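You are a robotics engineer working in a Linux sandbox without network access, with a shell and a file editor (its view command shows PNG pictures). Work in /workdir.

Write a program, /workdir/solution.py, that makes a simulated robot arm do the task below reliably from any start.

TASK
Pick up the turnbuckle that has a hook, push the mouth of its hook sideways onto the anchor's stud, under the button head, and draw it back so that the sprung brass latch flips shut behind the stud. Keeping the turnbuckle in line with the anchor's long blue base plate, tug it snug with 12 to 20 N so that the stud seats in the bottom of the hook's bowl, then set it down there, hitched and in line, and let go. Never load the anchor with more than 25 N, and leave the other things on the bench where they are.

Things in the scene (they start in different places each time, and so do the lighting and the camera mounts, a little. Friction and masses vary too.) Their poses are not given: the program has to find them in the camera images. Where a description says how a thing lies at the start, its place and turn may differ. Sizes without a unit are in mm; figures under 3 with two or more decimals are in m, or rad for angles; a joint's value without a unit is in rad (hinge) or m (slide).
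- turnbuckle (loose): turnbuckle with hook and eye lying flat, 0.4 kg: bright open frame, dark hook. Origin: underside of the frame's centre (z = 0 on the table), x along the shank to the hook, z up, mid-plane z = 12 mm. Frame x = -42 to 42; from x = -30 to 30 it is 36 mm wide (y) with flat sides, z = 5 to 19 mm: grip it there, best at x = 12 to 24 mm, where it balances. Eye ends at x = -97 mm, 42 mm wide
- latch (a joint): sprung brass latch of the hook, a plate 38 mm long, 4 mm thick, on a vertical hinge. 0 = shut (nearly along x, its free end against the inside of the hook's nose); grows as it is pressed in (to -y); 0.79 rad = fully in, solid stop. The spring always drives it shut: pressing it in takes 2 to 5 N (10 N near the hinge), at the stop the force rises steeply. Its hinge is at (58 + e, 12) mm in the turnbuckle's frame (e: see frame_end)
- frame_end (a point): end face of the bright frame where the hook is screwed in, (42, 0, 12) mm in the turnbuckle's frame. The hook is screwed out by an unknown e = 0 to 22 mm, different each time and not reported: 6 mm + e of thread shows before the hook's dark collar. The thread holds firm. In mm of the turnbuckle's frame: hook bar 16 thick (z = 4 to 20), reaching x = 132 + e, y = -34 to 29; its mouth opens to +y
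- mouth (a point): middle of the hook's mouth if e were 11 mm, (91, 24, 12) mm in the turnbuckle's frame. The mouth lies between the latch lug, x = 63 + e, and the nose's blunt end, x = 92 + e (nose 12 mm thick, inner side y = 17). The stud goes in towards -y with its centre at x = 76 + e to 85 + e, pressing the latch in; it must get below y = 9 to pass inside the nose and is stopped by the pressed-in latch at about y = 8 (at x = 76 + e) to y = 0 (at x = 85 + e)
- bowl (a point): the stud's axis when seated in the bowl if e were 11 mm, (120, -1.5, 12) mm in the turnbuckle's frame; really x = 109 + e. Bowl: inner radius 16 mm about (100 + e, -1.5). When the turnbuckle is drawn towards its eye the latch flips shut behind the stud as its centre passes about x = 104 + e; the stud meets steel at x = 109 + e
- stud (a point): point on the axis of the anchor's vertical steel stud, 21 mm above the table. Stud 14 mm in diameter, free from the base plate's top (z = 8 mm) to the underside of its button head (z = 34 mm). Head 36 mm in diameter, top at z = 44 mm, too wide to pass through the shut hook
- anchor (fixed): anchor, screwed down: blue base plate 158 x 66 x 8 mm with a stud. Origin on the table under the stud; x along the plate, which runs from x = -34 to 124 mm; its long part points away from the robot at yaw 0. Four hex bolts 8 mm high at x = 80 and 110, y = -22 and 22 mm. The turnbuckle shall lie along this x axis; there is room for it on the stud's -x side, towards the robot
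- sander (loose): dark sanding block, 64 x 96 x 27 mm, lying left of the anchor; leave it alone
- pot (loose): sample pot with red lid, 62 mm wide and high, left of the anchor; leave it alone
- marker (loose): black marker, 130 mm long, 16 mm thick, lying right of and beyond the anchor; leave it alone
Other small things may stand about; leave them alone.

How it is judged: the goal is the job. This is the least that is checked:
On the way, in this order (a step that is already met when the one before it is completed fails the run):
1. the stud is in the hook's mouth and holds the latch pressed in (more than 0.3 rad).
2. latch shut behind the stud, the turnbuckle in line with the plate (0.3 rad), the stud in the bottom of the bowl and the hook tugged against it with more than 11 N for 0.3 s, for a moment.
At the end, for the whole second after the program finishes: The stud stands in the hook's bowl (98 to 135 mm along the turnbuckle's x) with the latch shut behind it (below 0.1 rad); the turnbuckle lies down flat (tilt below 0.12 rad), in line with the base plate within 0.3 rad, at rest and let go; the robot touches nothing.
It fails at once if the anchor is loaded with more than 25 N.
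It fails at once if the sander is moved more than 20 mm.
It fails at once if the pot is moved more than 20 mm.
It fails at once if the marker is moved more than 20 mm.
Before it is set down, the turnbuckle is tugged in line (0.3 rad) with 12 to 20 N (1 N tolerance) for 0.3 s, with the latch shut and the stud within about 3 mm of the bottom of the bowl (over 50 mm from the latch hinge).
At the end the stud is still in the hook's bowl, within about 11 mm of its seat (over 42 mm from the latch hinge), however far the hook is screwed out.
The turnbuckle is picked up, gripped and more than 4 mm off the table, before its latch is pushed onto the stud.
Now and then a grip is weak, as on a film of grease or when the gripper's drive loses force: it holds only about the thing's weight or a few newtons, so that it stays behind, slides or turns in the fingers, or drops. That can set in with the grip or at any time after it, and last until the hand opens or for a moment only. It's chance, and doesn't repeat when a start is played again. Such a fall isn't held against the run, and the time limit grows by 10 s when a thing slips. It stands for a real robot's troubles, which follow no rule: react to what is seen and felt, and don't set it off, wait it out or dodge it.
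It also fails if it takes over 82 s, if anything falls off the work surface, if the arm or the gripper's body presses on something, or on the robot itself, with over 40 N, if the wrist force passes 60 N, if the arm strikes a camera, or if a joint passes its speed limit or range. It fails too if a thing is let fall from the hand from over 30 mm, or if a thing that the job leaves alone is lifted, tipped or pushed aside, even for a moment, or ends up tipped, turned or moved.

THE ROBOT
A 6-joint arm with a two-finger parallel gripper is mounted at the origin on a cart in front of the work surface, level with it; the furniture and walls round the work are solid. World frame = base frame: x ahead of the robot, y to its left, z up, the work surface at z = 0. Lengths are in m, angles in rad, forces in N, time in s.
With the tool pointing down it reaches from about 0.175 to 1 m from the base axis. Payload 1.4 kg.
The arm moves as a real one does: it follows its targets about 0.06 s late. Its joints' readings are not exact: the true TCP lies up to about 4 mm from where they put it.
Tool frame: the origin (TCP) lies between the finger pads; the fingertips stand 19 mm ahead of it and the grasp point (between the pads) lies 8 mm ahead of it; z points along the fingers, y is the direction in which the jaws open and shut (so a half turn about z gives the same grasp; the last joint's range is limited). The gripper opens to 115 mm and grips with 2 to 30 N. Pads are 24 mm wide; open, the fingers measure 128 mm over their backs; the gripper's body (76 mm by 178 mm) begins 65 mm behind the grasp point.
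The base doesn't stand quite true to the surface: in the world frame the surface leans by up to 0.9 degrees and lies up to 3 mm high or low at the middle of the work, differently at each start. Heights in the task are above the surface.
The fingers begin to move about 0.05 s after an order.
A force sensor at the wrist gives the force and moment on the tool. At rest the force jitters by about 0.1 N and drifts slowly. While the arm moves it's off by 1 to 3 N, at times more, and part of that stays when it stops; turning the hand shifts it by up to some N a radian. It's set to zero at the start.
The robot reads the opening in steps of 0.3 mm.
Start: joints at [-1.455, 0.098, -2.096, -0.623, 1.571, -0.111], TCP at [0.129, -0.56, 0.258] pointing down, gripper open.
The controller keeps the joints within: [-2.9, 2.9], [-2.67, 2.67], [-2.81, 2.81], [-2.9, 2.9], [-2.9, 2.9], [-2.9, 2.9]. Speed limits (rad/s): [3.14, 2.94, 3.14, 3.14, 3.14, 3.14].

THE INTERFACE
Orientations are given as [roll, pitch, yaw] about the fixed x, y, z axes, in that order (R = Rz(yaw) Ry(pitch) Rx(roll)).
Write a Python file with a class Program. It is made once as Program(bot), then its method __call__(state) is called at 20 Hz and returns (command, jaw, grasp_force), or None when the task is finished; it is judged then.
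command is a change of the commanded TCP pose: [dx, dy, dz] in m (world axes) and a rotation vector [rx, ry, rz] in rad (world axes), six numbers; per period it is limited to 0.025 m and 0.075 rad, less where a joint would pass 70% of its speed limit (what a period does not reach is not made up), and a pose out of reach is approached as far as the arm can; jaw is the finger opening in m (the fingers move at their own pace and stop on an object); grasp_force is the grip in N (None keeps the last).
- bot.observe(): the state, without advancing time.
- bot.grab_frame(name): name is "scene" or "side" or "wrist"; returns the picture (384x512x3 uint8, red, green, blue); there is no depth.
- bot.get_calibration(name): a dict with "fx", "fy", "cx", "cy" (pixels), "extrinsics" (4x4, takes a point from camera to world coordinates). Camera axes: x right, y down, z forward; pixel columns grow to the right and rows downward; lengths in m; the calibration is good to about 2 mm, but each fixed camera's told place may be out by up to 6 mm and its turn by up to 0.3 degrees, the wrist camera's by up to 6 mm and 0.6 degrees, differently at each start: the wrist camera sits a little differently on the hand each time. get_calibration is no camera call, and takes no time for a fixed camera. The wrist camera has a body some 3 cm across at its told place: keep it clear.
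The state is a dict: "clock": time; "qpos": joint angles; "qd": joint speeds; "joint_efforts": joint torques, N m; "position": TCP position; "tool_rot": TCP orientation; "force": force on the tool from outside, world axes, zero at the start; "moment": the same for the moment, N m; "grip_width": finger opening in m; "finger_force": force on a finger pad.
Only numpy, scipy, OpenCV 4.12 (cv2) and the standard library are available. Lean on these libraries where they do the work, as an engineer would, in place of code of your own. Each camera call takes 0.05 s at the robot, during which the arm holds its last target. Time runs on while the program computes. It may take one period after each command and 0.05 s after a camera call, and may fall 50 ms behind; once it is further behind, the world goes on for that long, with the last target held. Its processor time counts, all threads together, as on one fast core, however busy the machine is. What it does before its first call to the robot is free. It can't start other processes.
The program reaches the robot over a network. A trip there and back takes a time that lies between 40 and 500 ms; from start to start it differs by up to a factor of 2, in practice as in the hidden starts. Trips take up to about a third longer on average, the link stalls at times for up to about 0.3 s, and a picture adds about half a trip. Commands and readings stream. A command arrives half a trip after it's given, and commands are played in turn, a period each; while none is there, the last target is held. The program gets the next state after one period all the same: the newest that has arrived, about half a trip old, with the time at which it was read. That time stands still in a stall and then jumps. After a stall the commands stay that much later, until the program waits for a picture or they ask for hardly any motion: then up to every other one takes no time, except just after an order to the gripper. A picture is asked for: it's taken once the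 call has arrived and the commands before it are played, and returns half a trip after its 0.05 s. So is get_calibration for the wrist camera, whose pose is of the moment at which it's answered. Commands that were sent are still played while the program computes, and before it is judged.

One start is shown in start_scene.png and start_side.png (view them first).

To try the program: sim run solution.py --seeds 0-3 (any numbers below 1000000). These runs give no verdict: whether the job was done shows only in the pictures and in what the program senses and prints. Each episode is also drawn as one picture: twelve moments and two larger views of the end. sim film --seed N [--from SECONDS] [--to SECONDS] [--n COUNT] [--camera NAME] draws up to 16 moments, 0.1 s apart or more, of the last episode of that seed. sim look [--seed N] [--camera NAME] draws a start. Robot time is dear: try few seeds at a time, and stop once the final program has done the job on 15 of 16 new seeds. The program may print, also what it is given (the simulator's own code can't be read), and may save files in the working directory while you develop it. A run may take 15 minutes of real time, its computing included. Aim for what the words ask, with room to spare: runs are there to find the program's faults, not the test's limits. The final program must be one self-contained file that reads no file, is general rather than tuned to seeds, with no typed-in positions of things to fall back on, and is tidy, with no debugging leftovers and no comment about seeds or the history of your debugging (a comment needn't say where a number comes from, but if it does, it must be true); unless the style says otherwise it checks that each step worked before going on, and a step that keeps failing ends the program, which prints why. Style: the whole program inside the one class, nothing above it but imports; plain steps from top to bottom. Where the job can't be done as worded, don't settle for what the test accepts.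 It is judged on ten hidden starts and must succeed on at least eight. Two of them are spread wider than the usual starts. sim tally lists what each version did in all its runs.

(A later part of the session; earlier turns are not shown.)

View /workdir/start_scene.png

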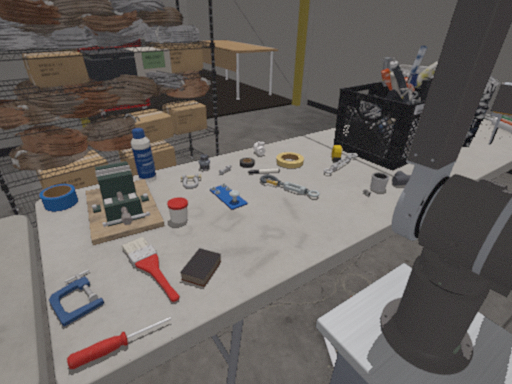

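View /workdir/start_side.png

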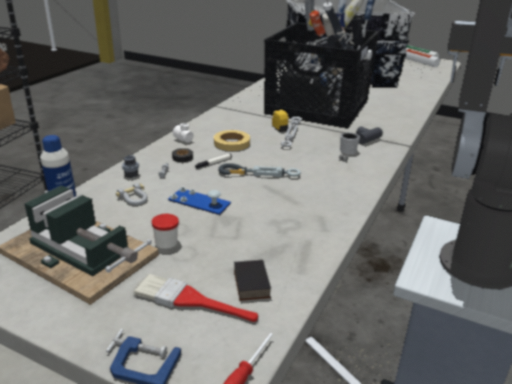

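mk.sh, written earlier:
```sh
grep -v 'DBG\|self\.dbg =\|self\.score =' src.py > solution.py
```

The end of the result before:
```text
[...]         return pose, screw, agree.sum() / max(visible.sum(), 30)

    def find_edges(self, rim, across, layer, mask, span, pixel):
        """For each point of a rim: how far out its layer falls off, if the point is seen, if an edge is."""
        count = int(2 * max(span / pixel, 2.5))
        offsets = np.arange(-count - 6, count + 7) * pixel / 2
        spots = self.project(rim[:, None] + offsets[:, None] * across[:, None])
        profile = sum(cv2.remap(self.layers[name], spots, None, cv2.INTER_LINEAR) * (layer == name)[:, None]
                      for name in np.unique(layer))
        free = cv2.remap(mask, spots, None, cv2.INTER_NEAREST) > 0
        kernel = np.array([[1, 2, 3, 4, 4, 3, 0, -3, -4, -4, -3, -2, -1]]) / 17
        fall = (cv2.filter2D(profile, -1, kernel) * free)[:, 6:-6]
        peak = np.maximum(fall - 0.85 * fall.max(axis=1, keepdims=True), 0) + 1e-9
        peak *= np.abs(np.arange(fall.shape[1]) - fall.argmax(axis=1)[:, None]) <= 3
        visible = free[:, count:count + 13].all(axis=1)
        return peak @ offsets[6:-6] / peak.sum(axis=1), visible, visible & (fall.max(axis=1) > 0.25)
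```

```bash
cd /workdir; python3 - <<'E'
s=open('src.py').read()
def rep(a,b):
    global s
    assert s.count(a)==1,a
    s=s.replace(a,b)
rep('''        blue = ramp(tint, 0.25, 0.75)
''','''        blue = ramp(tint, 0.25, 0.75)
        dark = ramp(shade, -0.62, -0.9) + ramp(shade, -1.1, -1.6) / 2
''')
rep("(ramp(shade, -0.62, -0.9) + ramp(shade, -1.1, -1.6) / 2) * (1 - blue)","dark * (1 - blue)")
rep('''        length = np.linalg.norm(way) + 0.05''','''        length = np.linalg.norm(way) + 0.05''')
rep('''            if self.stud()[0] > self.SEAT[0] + 0.005 or self.state["clock"] - start > 8:
                raise RuntimeError("the fingers slide along the frame instead of tugging")
''','''            if self.stud()[0] > self.SEAT[0] + 0.005:
                raise RuntimeError("the fingers slide along the frame instead of tugging")
            if self.state["clock"] - start > 8:
                raise RuntimeError("the tug does not become steady")
''')
rep('''        return self.command(self.shifted(self.pose(yaw=self.yaw(self.hook))[:3, :3] @ np.clip(3e-5 * error, -2e-4, 2e-4)))
''','''        step = np.clip(3e-5 * error, -2e-4, 2e-4)
        return self.command(self.shifted(self.apply(self.pose(yaw=self.yaw(self.hook)), step)))
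''')
rep('''splits it into layers by its ratio of blue to red.

        Unlike brightness, that ratio is the same in the arm's shadow: steel is a
        little bluer than the bench, the plate much bluer, brass much redder.''','''splits it into layers, one for each material.

        Most go by the ratio of blue to red, which unlike brightness hardly changes in the arm's
        shadow: steel is a little bluer than the bench, the plate much bluer, brass much redder.''')
rep('''    def calibrate_mount(self):
        """Shifts the camera's mount so that''','''    def calibrate_mount(self):
        """Corrects the camera's told place on the hand so that''')
open('src.py','w').write(s)
E
sh mk.sh; awk 'length>120{print FILENAME":"FNR}' solution.py; sed -i 's/from solution import/from src import/' off.py; cat > t11.py <<'E'
from off import *
import io,contextlib
for r in (8,7,6):
  F,L=pickle.load(open('data/r%03d.pkl'%r,'rb'))
  for drop in (0,.025,.04):
    out=[]
    for i in (0,1,3,-3,-1):
        f=dict(F[i]);P=load(f);c=cv2.GaussianBlur(np.log(f['im']+1.).astype(np.float32),(0,0),1.5);t=c[...,2]-c[...,0];t-=np.median(t)
        m=np.clip(t/.06,0,1)*(t<.3);im=f['im'].astype(np.float32);im[...,2]=im[...,2]*np.exp(-drop*m)+np.random.rand(*m.shape)*(drop>0);f['im']=np.clip(im,0,255).astype(np.uint8)
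        P=load(f);P.anchor=f['anchor'];ref=[x for x in f['fits'] if len(x[3])==len(P.hook_outline)][-1][1]
        if i in (0,1,-1):
            h=P.find_hook();out.append('find %.2f %s'%(P.score,None if h is None else ((h-ref[0])[:3,3]*1e3).round(1)))
        else:
            h,_,sh=P.fit_hook(ref[0],ref[1],.005,(.003,.001,.003,.01,0));out.append('hand %.2f %s'%(sh,((h-ref[0])[:3,3]*1e3).round(1)))
    print(r,drop,out)
E
python3 t11.py; sed -n 320,470p solution.py
```

```text
8 0 ['find 0.66 [-1.8 -3.  -0. ]', 'find 0.69 [ 0.1 -0.   0.6]', 'hand 0.97 [-0. -0.  0.]', 'hand 0.97 [ 0. -0.  0.]', 'find 0.65 [0.  0.  0.1]']
8 0.025 ['find 0.60 [-1.2 -3.  -0.2]', 'find 0.61 [-0.1  0.  -0.6]', 'hand 0.91 [ 0. -0. -0.]', 'hand 0.97 [-0.   0.  -0.2]', 'find 0.62 [-0.   0.1 -0.4]']
8 0.04 ['find 0.51 [-0.7 -2.8  0.2]', 'find 0.51 [-0.6  0.1 -1.6]', 'hand 0.64 [ 0.   0.  -0.5]', 'hand 0.93 [-0.1  0.  -0.4]', 'find 0.55 [-0.   0.1 -0.7]']
7 0 ['find 0.70 [-2.3 -0.8  0.9]', 'find 0.72 [ 0. -0. -0.]', 'hand 1.00 [-0.1  0.  -0.1]', 'hand 0.96 [ 0.  -0.   0.1]', 'find 0.65 [-0.1  0.  -0.1]']
7 0.025 ['find 0.57 [-2.1 -0.8  0.7]', 'find 0.62 [-0.   0.  -0.6]', 'hand 0.93 [ 0.1  0.  -0.1]', 'hand 0.96 [ 0.  -0.  -0.1]', 'find 0.60 [-0.1  0.1 -0.2]']
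7 0.04 ['find 0.46 [-1.7 -0.5  0.3]', 'find 0.52 [-0.1  0.  -1.1]', 'hand 0.80 [ 0.1  0.1 -0.3]', 'hand 0.94 [ 0.  -0.1 -0.2]', 'find 0.53 [-0.1  0.2 -0. ]']
6 0 ['find 0.72 [1.6 3.6 0.8]', 'find 0.74 [-0.  -0.   0.1]', 'hand 0.98 [ 0.  0. -0.]', 'hand 0.98 [ 0. -0. -0.]', 'find 0.67 [ 0.  0. -0.]']
6 0.025 ['find 0.61 [1.8 3.6 0.8]', 'find 0.64 [-0.   0.  -0.3]', 'hand 0.91 [ 0.   0.  -0.1]', 'hand 0.97 [-0.   0.1 -0.2]', 'find 0.61 [ 0.   0.  -0.1]']
6 0.04 ['find 0.51 [2.5 3.6 1.3]', 'find 0.55 [-0.   0.1 -0.4]', 'hand 0.85 [-0.  -0.1 -0.3]', 'hand 0.97 [-0.1  0.1 -0.4]', 'find 0.54 [ 0.1  0.1 -0.2]']
            raise RuntimeError("the fingers have lost their hold")

    def check_carry(self):
        self.check_force()
        if self.state["grip_width"] < self.FRAME_WIDTH / 2:
            raise RuntimeError("the turnbuckle has dropped")

    def check_push(self):
        self.check_force()
        self.check_fingers()

    def check_grip(self):
        """Makes sure in a new picture that the hook still sits in the hand as it was gripped."""
        yield from self.look()
        self.check_fingers()
        hand, bowl = self.hand(), (*self.BOWL, self.HOOK_MID)
        hook, _, share = self.fit_hook(hand @ self.in_hand, self.screw, 0.005, (0.003, 0.001, 0.003, 0.01, 0))
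        shift = self.apply(hook, bowl) - self.apply(hand @ self.as_gripped, bowl)
        if share < 0.6 or np.linalg.norm(shift) > 0.003:
            raise RuntimeError("the turnbuckle has slipped in the fingers")
        self.hook, self.in_hand = hook, np.linalg.inv(hand) @ hook

    def check_hitch(self, play):
        """Makes sure, by the last picture, that the hook is latched, seated and in line."""
        if self.latch_angle() > self.LATCH_SHUT:
            raise RuntimeError("the latch is not shut")
        if np.linalg.norm(self.stud() - self.SEAT) > play:
            raise RuntimeError("the stud is not in its seat")
        if abs(self.yaw(np.linalg.inv(self.anchor) @ self.hook)) > 0.295:
            raise RuntimeError("the turnbuckle is not in line with the plate")

    def balance(self):
        """The point under the turnbuckle's centre of mass, in the hook frame."""
        return np.array([np.interp(self.screw, (0, 0.022), (0.012, 0.024)) - self.screw, 0, 0])

    def stud(self):
        """The stud's axis in the hook frame."""
        return self.apply(np.linalg.inv(self.hook) @ self.anchor, (0, 0, self.STUD_MID))[:2]

    def at_anchor(self):
        return np.linalg.norm(self.stud() - self.BOWL) < 0.09

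    def inside_hook(self):
        return np.linalg.norm(self.stud() - self.BOWL) < 0.014

    def under_head(self):
        """Whether the hook would come near the stud's head if it were lifted."""
        return np.linalg.norm(self.hook_discs[:, :2] - self.stud(), axis=1).min() < 0.033

    def latch_angle(self):
        """How far the latch's blade is turned in from where it is shut."""
        step, reach = 0.0005, 80
        brass = self.from_above(self.BRASS, self.hook @ self.pose((*self.HINGE, self.HOOK_MID)), step, reach)
        y, x = (np.array(np.nonzero(brass > 0.5)) - reach) * step
        blade = (np.hypot(x, y) > 0.014) & (x > 0)
        return 0.08 - np.median(np.arctan2(y, x)[blade]) if blade.sum() > 40 else np.inf

    def say(self, text):
        print(f"{self.state['clock']:5.1f} s  {text}")

    # ---------------------------------------------------------------- moving

    def command(self, target):
        turn = Rotation.from_matrix(target[:3, :3] @ self.target[:3, :3].T).as_rotvec()
        step = np.r_[target[:3, 3] - self.target[:3, 3], turn]
        self.target = target
        return step, self.jaw, self.grip

    def move(self, goal, speed, check=None):
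        """A straight minimum-jerk move at up to the given speed; check is called every period."""
        start = self.target
        way = goal[:3, 3] - start[:3, 3]
        turn = Rotation.from_matrix(goal[:3, :3] @ start[:3, :3].T).as_rotvec()
        length = np.linalg.norm(way) + 0.05 * np.linalg.norm(turn)
        duration = max(1.875 * length / speed, 1.875 * np.linalg.norm(turn), 3.2 * np.sqrt(length), 0.3)
        for time in np.linspace(0, 1, int(duration / self.PERIOD) + 2)[1:]:
            if check:
                check()
            part = time ** 3 * (10 - 15 * time + 6 * time ** 2)
            target = self.pose(start[:3, 3] + part * way)
            target[:3, :3] = Rotation.from_rotvec(part * turn).as_matrix() @ start[:3, :3]
            yield self.command(target)

    def pull_towards(self, force):
        """One period of force control: pulls along the turnbuckle and gives way across it."""
        error = (self.load() - (force, 0, 0)) * self.fresh
        step = np.clip(3e-5 * error, -2e-4, 2e-4)
        return self.command(self.shifted(self.apply(self.pose(yaw=self.yaw(self.hook)), step)))

    def ease_off(self):
        """Takes the target back to where the hand is, so that it pushes on nothing."""
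        yield from self.move(self.hand_down(self.state["position"], self.yaw(self.hand())), 0.15)

    def wait_for(self, condition, timeout):
        until = self.state["clock"] + timeout - 0.01
        while self.state["clock"] < until and not condition():
            yield self.command(self.target)

    def wait(self, seconds):
        yield from self.wait_for(lambda: False, seconds)

    def settle(self):
        yield from self.wait(0.2)
        yield from self.wait_for(lambda: np.abs(self.state["qd"]).max() < 0.015, 0.6)

    def note_free_force(self):
        """Notes what the wrist sensor reads while nothing is touched."""
        forces = []
        for _ in range(3):
            yield from self.wait(self.PERIOD)
            forces.append(self.state["force"])
        self.free_force = np.mean(forces, axis=0)

    def load(self):
        """The force on the hand from outside, in the turnbuckle's axes."""
        return (self.state["force"] - self.free_force) @ self.pose(yaw=self.yaw(self.hook))[:3, :3]

    def hand(self):
        return self.pose(self.state["position"], *self.state["tool_rot"][::-1])

    def hand_down(self, place, yaw):
        return self.pose(place, yaw, roll=np.pi)

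    def shifted(self, step):
        return self.pose(step) @ self.target

    def height(self):
        """The commanded height above the bench."""
        return self.target[2, 3] - self.bench

    def at_height(self, height):
        return self.shifted((0, 0, height - self.height()))

    def hand_for(self, stud, extra_height=0.0):
        """The hand pose that holds the hook at the planned angle with the stud at the given point of its way."""
        goal = self.hand_down((0, 0, 0), self.yaw(self.anchor) + self.swing[stud] + self.yaw(self.in_hand))
        place = self.apply(self.anchor, (0, 0, self.STUD_MID + extra_height))
        goal[:3, 3] = place - self.apply(goal @ self.in_hand, (*stud, self.HOOK_MID))
        return goal

    # ---------------------------------------------------------------- geometry

    @staticmethod
    def pose(place=(0, 0, 0), yaw=0.0, pitch=0.0, roll=0.0):
        matrix = np.eye(4)
        matrix[:3, :3] = Rotation.from_euler("xyz", [roll, pitch, yaw]).as_matrix()
        matrix[:3, 3] = place
        return matrix

    @staticmethod
    def apply(pose, points):
```

```bash
cd /workdir; cat > t12.py <<'E'
from off import *
F,L=pickle.load(open('data/r000.pkl','rb'))
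for i in (6,7,8):
    P=load(F[i]);P.hook=F[i]['fits'][0][1][0];print(round(F[i]['st']['clock'],1),'latch',P.latch_angle())
E
python3 t12.py; sed "s/XXX/[('press_latch',2.6,2.5,True,99),('draw_back',1.0,2.5,True,99)]/" fault.py | cat src.py tail.py - > dev.py; sim run dev.py --seeds 150 | grep -v "DBG mount\|DBG low\|DBG plan\|DBG obst\|DBG grip s\|DBG anchor"; sim run solution.py --seeds 1000-1003
```

```text
16.3 latch -0.008007373527740766
18.6 latch inf
20.0 latch 0.4767603642217118
seed 150: ran (60.16 s, 1.62 s of it while the program computed)
  peaks (forces smoothed over 0.04 s; joint_speed as a share of its limit): {'wrist_N': 16.93, 'joint_speed': 0.25}
  printed:
      6.8 s  DBG sander [-114.8381   65.6398] share 0.94
      9.4 s  DBG hook [431.3041 -82.0177   1.4108] -0.347 e 8.2 score 0.75 anchor [555.1335 234.9927  -3.8182] 0.054
      9.4 s  an obstacle is in the way: the turnbuckle will lie 0.23 rad off the line
     13.9 s  DBG gripped 35.7 1.00 [-8.8219  0.0424 22.7709] yaw -0.001 z 5.0
     22.2 s  INJECT ('press_latch', 2.6, 2.5, True, 99) in press_latch/move
     22.5 s  step failed: the fingers have lost their hold
     26.6 s  DBG hook [482.674  197.1814   0.7185] 0.206 e 5.1 score 0.59 anchor [552.8924 234.5484  -1.799 ] 0.049
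     31.2 s  DBG gripped 35.7 0.95 [-9.8568  0.3984 16.2113] yaw -0.006 z 5.4
     37.6 s  INJECT ('draw_back', 1.0, 2.5, True, 99) in draw_back/move
     38.0 s  step failed: the fingers have lost their hold
     42.1 s  DBG hook [452.3612 206.613   -0.0077] 0.206 e 5.9 score 0.65 anchor [552.9361 234.4497  -1.4408] 0.051
     46.7 s  DBG gripped 36.1 1.00 [-9.2357  0.2612 17.5975] yaw -0.005 z 4.4
     49.8 s  DBG latch -0.031
     53.7 s  tugged with 15.5 N
     53.7 s  DBG hitch [110.3208  -0.9024] askew 0.228 latch -0.028
     58.5 s  DBG hook [449.033  205.7966   0.5491] 0.280 e 5.6 score 0.69 anchor [552.7922 234.4015  -1.7515] 0.052
     58.5 s  DBG hitch [107.6231  -1.2072] askew 0.229 latch -0.012
     58.5 s  done: hitched, tugged and set down
    data/r014.pkl
seed 150 drawn, picture: /workdir/pics/film_20_150.png
1 run
seed 1000: ran (44.83 s, 1.33 s of it while the program computed)
  peaks (forces smoothed over 0.04 s; joint_speed as a share of its limit): {'wrist_N': 17.02, 'joint_speed': 0.28}
  printed:
     13.4 s  step failed: the fingers have lost their hold
     37.1 s  tugged with 15.4 N
     43.2 s  done: hitched, tugged and set down
seed 1001: ran (51.79 s, 1.3 s of it while the program computed)
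  peaks (forces smoothed over 0.04 s; joint_speed as a share of its limit): {'wrist_N': 17.02, 'joint_speed': 0.25}
  printed:
     29.2 s  step failed: the fingers slide along the frame instead of tugging
     45.2 s  tugged with 15.5 N
     50.1 s  done: hitched, tugged and set down
seed 1002: ran (42.84 s, 1.79 s of it while the program computed)
  peaks (forces smoothed over 0.04 s; joint_speed as a share of its limit): {'wrist_N': 17.31, 'joint_speed': 0.25}
  printed:
     35.1 s  tugged with 15.1 N
     41.2 s  done: hitched, tugged and set down
seed 1003: ran (35.95 s, 1.07 s of it while the program computed)
  peaks (forces smoothed over 0.04 s; joint_speed as a share of its limit): {'wrist_N': 16.68, 'joint_speed': 0.25}
  printed:
     28.6 s  tugged with 14.9 N
     34.3 s  done: hitched, tugged and set down
seed 1000 drawn, picture: /workdir/pics/film_24_1000.png
seed 1001 drawn, picture: /workdir/pics/film_24_1001.png
seed 1002 drawn, picture: /workdir/pics/film_24_1002.png
seed 1003 drawn, picture: /workdir/pics/film_24_1003.png
4 run
```

```bash
cd /workdir; for r in 1004-1007 1008-1011 1012-1015; do sim run solution.py --seeds $r | grep -v drawn; done; python3 - <<'E'
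import cv2,glob,numpy as np
ims=[]
for s in range(1000,1016):
    im=cv2.imread(glob.glob(f'pics/film_*_{s}.png')[0]);m=cv2.resize(im[675:,:600],(480,360));cv2.putText(m,str(s),(400,20),0,.7,(0,255,255),2);ims.append(m)
cv2.imwrite('m.png',np.vstack([np.hstack(ims[i:i+4]) for i in range(0,16,4)]))
E
```

View /workdir/m.png

```text
seed 1004: ran (35.73 s, 1.05 s of it while the program computed)
  peaks (forces smoothed over 0.04 s; joint_speed as a share of its limit): {'wrist_N': 16.91, 'joint_speed': 0.25}
  printed:
     28.0 s  tugged with 15.0 N
     34.1 s  done: hitched, tugged and set down
seed 1005: ran (36.53 s, 1.05 s of it while the program computed)
  peaks (forces smoothed over 0.04 s; joint_speed as a share of its limit): {'wrist_N': 17.18, 'joint_speed': 0.25}
  printed:
     29.9 s  tugged with 15.3 N
     34.9 s  done: hitched, tugged and set down
seed 1006: ran (37.53 s, 1.06 s of it while the program computed)
  peaks (forces smoothed over 0.04 s; joint_speed as a share of its limit): {'wrist_N': 16.94, 'joint_speed': 0.25}
  printed:
     29.6 s  tugged with 15.2 N
     35.9 s  done: hitched, tugged and set down
seed 1007: ran (37.2 s, 1.05 s of it while the program computed)
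  peaks (forces smoothed over 0.04 s; joint_speed as a share of its limit): {'wrist_N': 17.06, 'joint_speed': 0.25}
  printed:
     29.5 s  tugged with 15.3 N
     35.6 s  done: hitched, tugged and set down
4 run
seed 1008: ran (58.95 s, 1.57 s of it while the program computed)
  peaks (forces smoothed over 0.04 s; joint_speed as a share of its limit): {'wrist_N': 16.77, 'joint_speed': 0.33}
  printed:
     14.8 s  step failed: the turnbuckle has slipped in the fingers
     26.3 s  step failed: the fingers have lost their hold
     51.4 s  tugged with 15.8 N
     57.4 s  done: hitched, tugged and set down
seed 1009: ran (35.24 s, 1.07 s of it while the program computed)
  peaks (forces smoothed over 0.04 s; joint_speed as a share of its limit): {'wrist_N': 17.04, 'joint_speed': 0.25}
  printed:
     27.7 s  tugged with 15.2 N
     33.6 s  done: hitched, tugged and set down
seed 1010: ran (11.3 s, 0.73 s of it while the program computed)
  peaks (forces smoothed over 0.04 s; joint_speed as a share of its limit): {'wrist_N': 0.68, 'joint_speed': 0.29}
  printed:
      9.7 s  giving up: no room to lay the turnbuckle in line without touching the sander or pot
seed 1011: ran (36.68 s, 1.07 s of it while the program computed)
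  peaks (forces smoothed over 0.04 s; joint_speed as a share of its limit): {'wrist_N': 16.88, 'joint_speed': 0.25}
  printed:
     29.2 s  tugged with 15.0 N
     35.1 s  done: hitched, tugged and set down
4 run
seed 1012: ran (37.32 s, 1.03 s of it while the program computed)
  peaks (forces smoothed over 0.04 s; joint_speed as a share of its limit): {'wrist_N': 16.82, 'joint_speed': 0.25}
  printed:
     29.8 s  tugged with 15.3 N
     35.7 s  done: hitched, tugged and set down
seed 1013: ran (38.17 s, 1.09 s of it while the program computed)
  peaks (forces smoothed over 0.04 s; joint_speed as a share of its limit): {'wrist_N': 17.04, 'joint_speed': 0.25}
  printed:
     30.4 s  tugged with 15.1 N
     36.6 s  done: hitched, tugged and set down
seed 1014: ran (38.17 s, 1.03 s of it while the program computed)
  peaks (forces smoothed over 0.04 s; joint_speed as a share of its limit): {'wrist_N': 17.1, 'joint_speed': 0.25}
  printed:
     30.3 s  tugged with 15.4 N
     36.6 s  done: hitched, tugged and set down
seed 1015: ran (38.52 s, 1.05 s of it while the program computed)
  peaks (forces smoothed over 0.04 s; joint_speed as a share of its limit): {'wrist_N': 17.24, 'joint_speed': 0.26}
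  printed:
     30.9 s  tugged with 15.4 N
     36.9 s  done: hitched, tugged and set down
4 run
```

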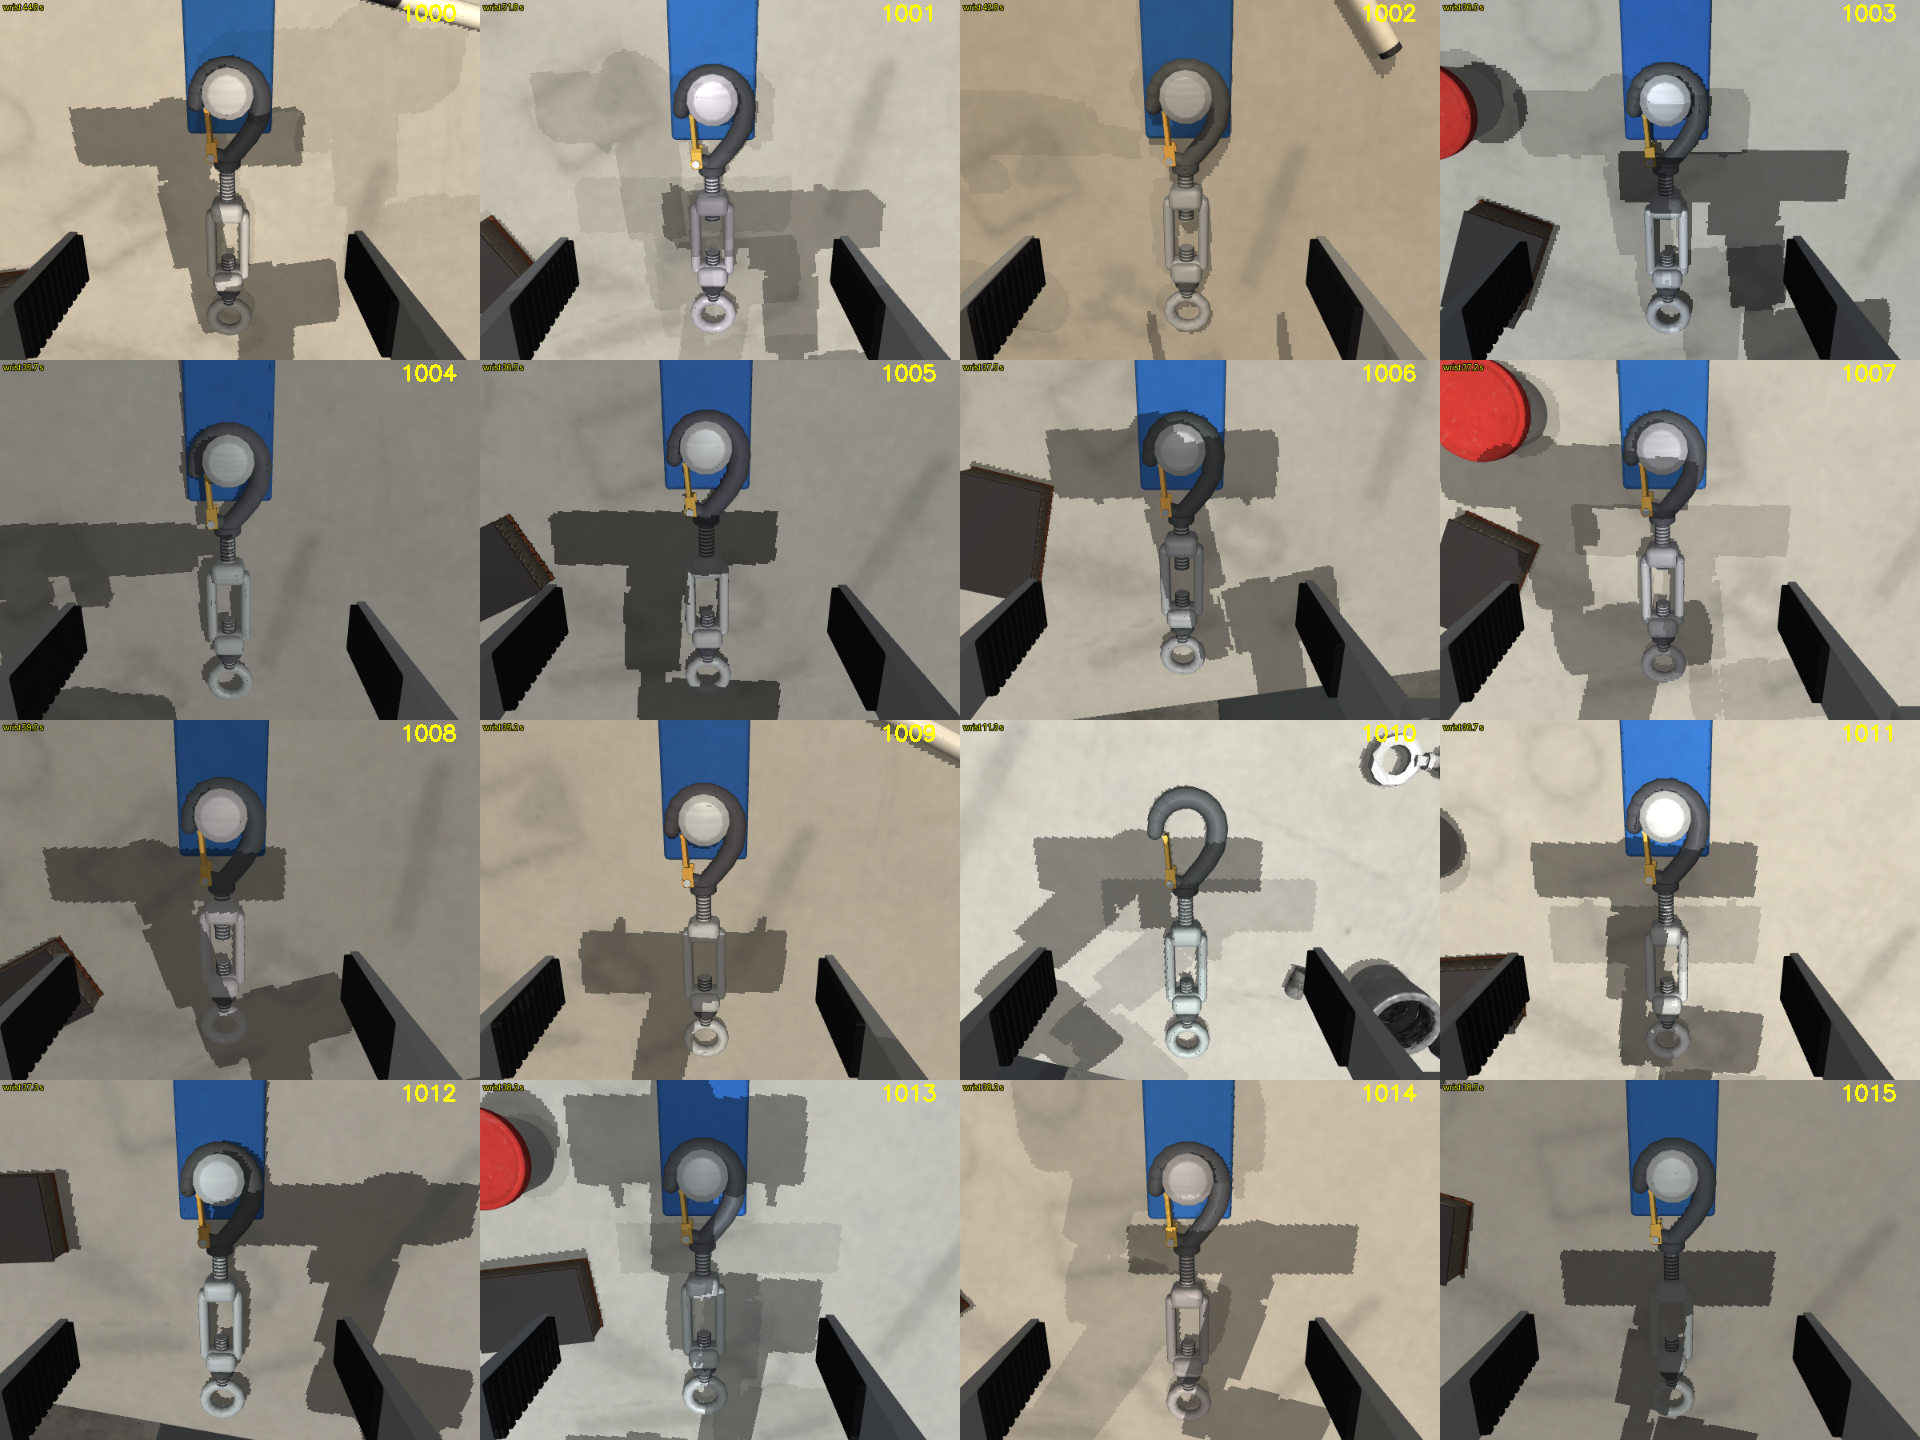

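```bash
cd /workdir; cat src.py tail.py > dev.py; sim run dev.py --seeds 1010 | grep -v "DBG mount"; python3 - <<'E'
import cv2,glob,numpy as np,pickle
F,L=pickle.load(open(sorted(glob.glob('data/r*'))[-1],'rb'));cv2.imwrite('m2.png',cv2.resize(F[1]['im'][...,::-1],None,fx=1.5,fy=1.5))
ims=[]
for s in range(1000,1016):
    im=cv2.imread(sorted(glob.glob(f'pics/film_24_{s}.png') or glob.glob(f'pics/film_*_{s}.png'))[0]);a=im[:225,:300];b=im[450:675,900:]
    g=np.dstack([cv2.cvtColor(x,cv2.COLOR_BGR2GRAY) for x in (a,a,b)])[70:190,40:240];m=cv2.resize(g,None,fx=2.5,fy=2.5,interpolation=cv2.INTER_CUBIC);cv2.putText(m,str(s),(5,20),0,.7,(0,255,255),2);ims.append(m)
cv2.imwrite('m.png',np.vstack([np.hstack(ims[i:i+4]) for i in range(0,16,4)]))
E
```

View /workdir/m2.png

View /workdir/m.png

```text
seed 1010: ran (11.31 s, 0.74 s of it while the program computed)
  peaks (forces smoothed over 0.04 s; joint_speed as a share of its limit): {'wrist_N': 0.68, 'joint_speed': 0.29}
  printed:
      6.7 s  DBG anchor share 0.98 [477.6264 141.4457   0.4513] -0.136 stud [137.1422 376.6716  22.9944]
      6.7 s  DBG obstacle 0.07 [ 68. 170.] 0.00
      6.7 s  DBG obstacle 1.11 [-126.   10.] 2.57
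      6.7 s  DBG sander [-123.582   10.669] share 1.00
      9.7 s  DBG hook [ 449.2808 -257.7001   -0.1501] 0.287 e 19.9 score 0.79 anchor [477.6264 141.4457   0.4513] -0.136
      9.7 s  DBG plan (0.109, -0.0015) -0.075 room -31.9
      9.7 s  giving up: no room to lay the turnbuckle in line without touching the sander or pot
    data/r015.pkl
seed 1010 drawn, picture: /workdir/pics/film_37_1010.png
1 run
```

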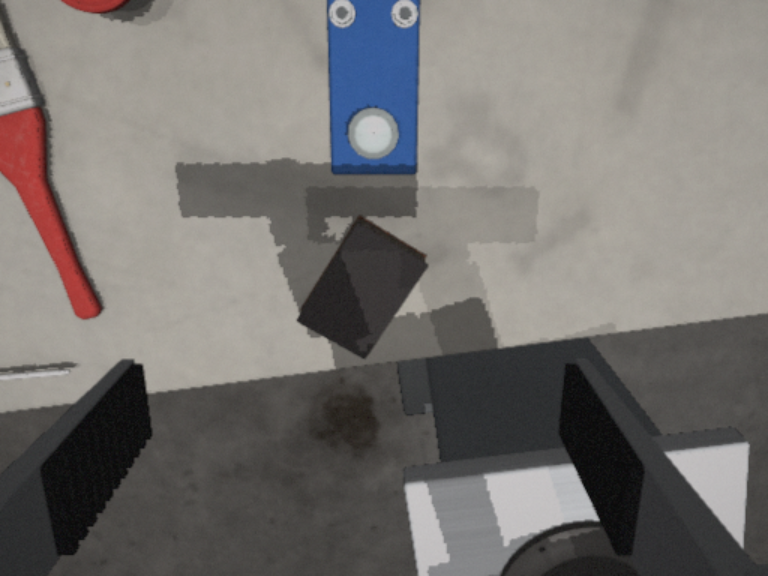

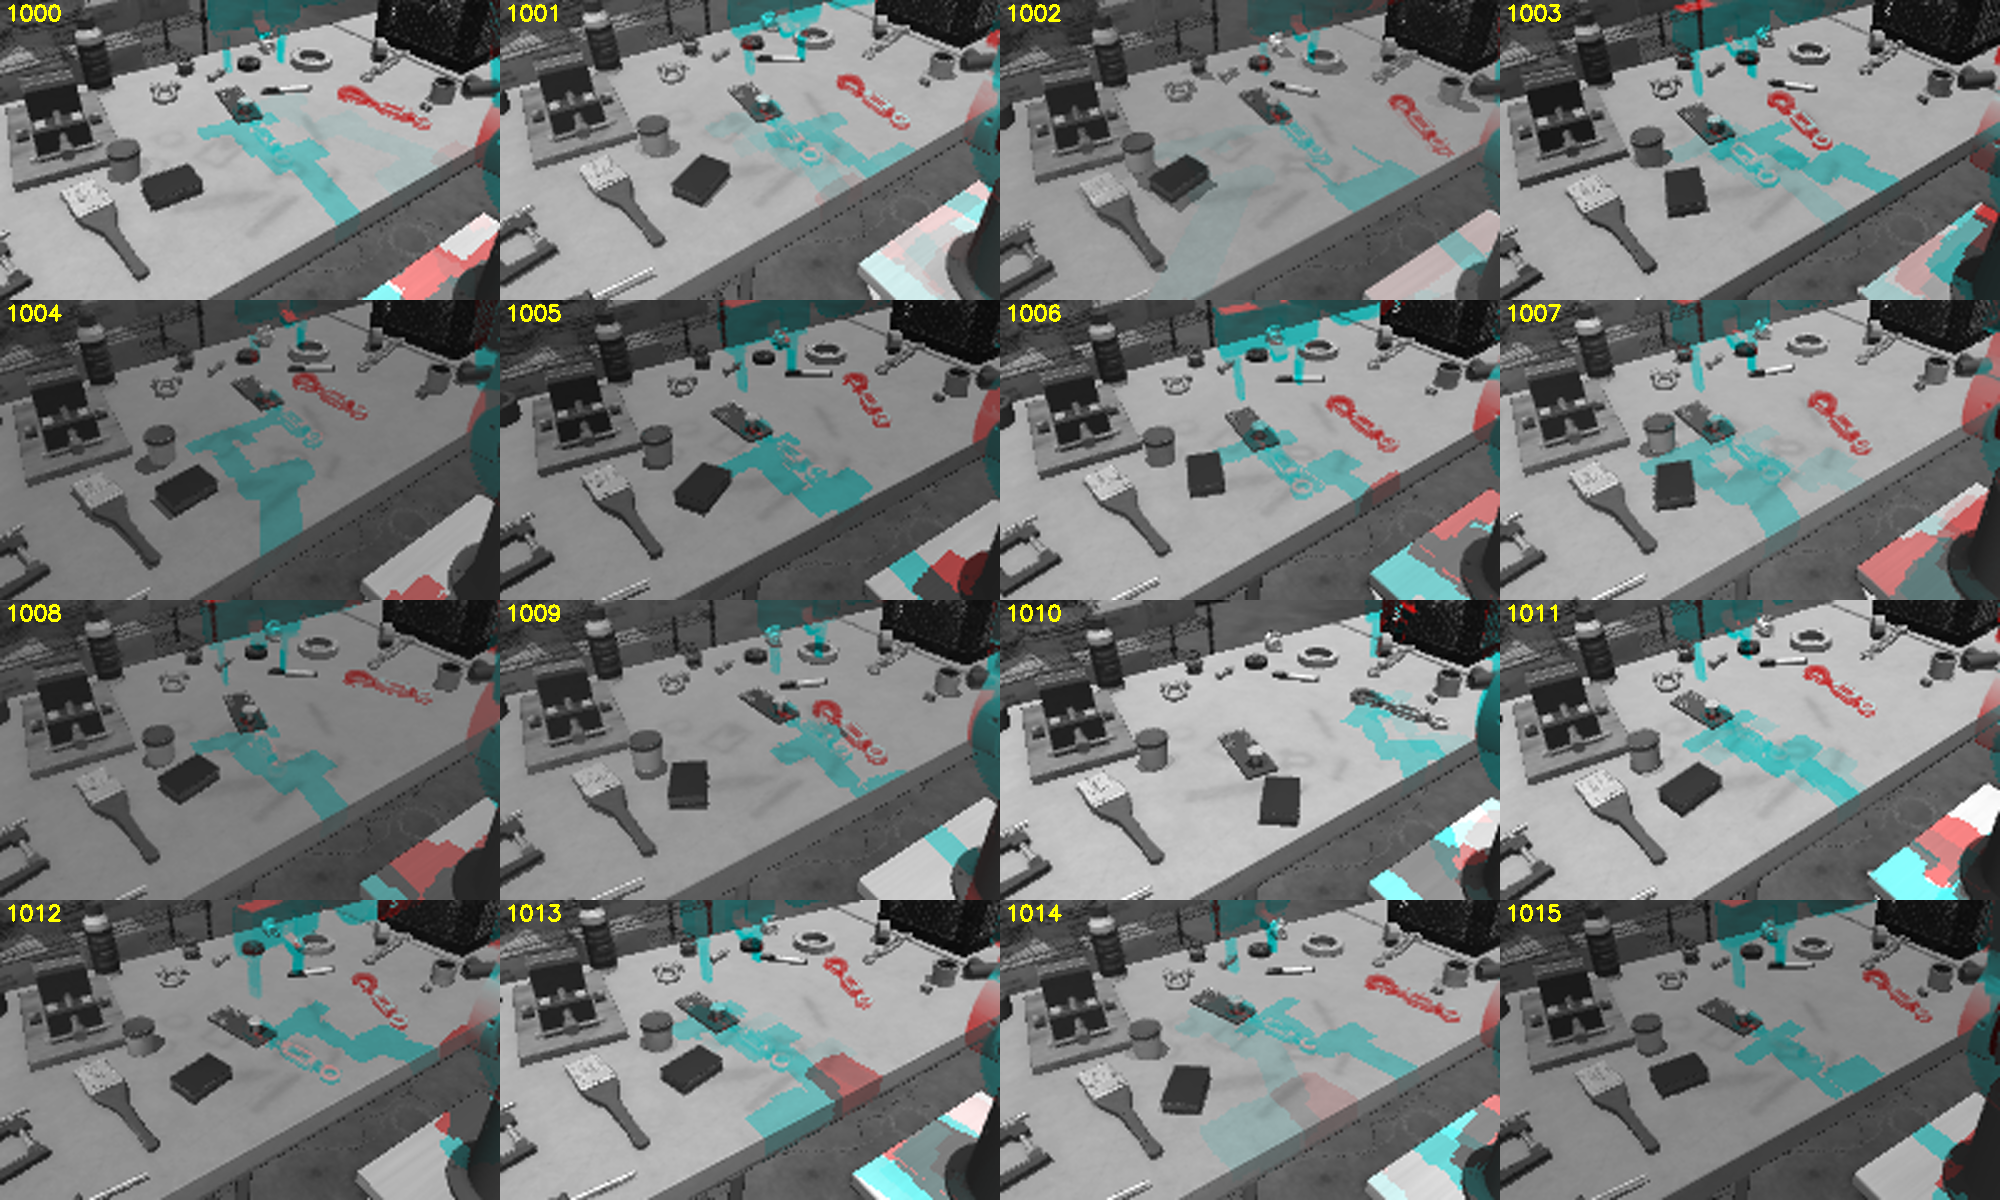

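```bash
cd /workdir; grep -n -i "dbg\|seed\|pickle\|open(\|self.score" solution.py; wc -l solution.py; sim tally solution.py | tail -25; mkdir -p dev; mv *.py *.txt mk.sh m.png m2.png data dev/; mv dev/solution.py .; rm -rf __pycache__; ls
```

```text
767 solution.py
versions 1-4: 6 runs
version 5, dev.py: 1 runs, on seeds 8; peak wrist force 17 N, highest fall 0 mm, largest shift of a thing to be left alone 0 mm
version 6, dev.py: 3 runs, on seeds 7,11,17; peak wrist force 22 N, highest fall 0 mm, largest shift of a thing to be left alone 0 mm
version 7, dev.py: 1 runs, on seeds 13; peak wrist force 47 N, highest fall 0 mm, largest shift of a thing to be left alone 4 mm
version 8, dev.py: 3 runs, on seeds 14-16; peak wrist force 16 N, highest fall 0 mm, largest shift of a thing to be left alone 0 mm
version 9, dev.py: 1 runs, on seeds 125; peak wrist force 1 N, highest fall 0 mm, largest shift of a thing to be left alone 0 mm
version 10, dev.py: 1 runs, on seeds 13; peak wrist force 16 N, highest fall 0 mm, largest shift of a thing to be left alone 0 mm
version 11, dev.py: 1 runs, on seeds 103; peak wrist force 16 N, highest fall 0 mm, largest shift of a thing to be left alone 0 mm
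version 12, dev101.py: 1 runs, on seeds 101; peak wrist force 16 N, highest fall 38 mm, largest shift of a thing to be left alone 0 mm
version 13, dev110.py: 1 runs, on seeds 110; peak wrist force 17 N, highest fall 0 mm, largest shift of a thing to be left alone 0 mm
version 14, dev.py: 1 runs, on seeds 150; peak wrist force 17 N, highest fall 0 mm, largest shift of a thing to be left alone 0 mm
version 15, solution.py as it stands: 16 runs, on seeds 1000-1015; peak wrist force 17 N, highest fall 2 mm, largest shift of a thing to be left alone 0 mm
version 16, dev.py: 1 runs, on seeds 1010; peak wrist force 1 N, highest fall 0 mm, largest shift of a thing to be left alone 0 mm
dev
pics
solution.py
start_scene.png
start_side.png
```

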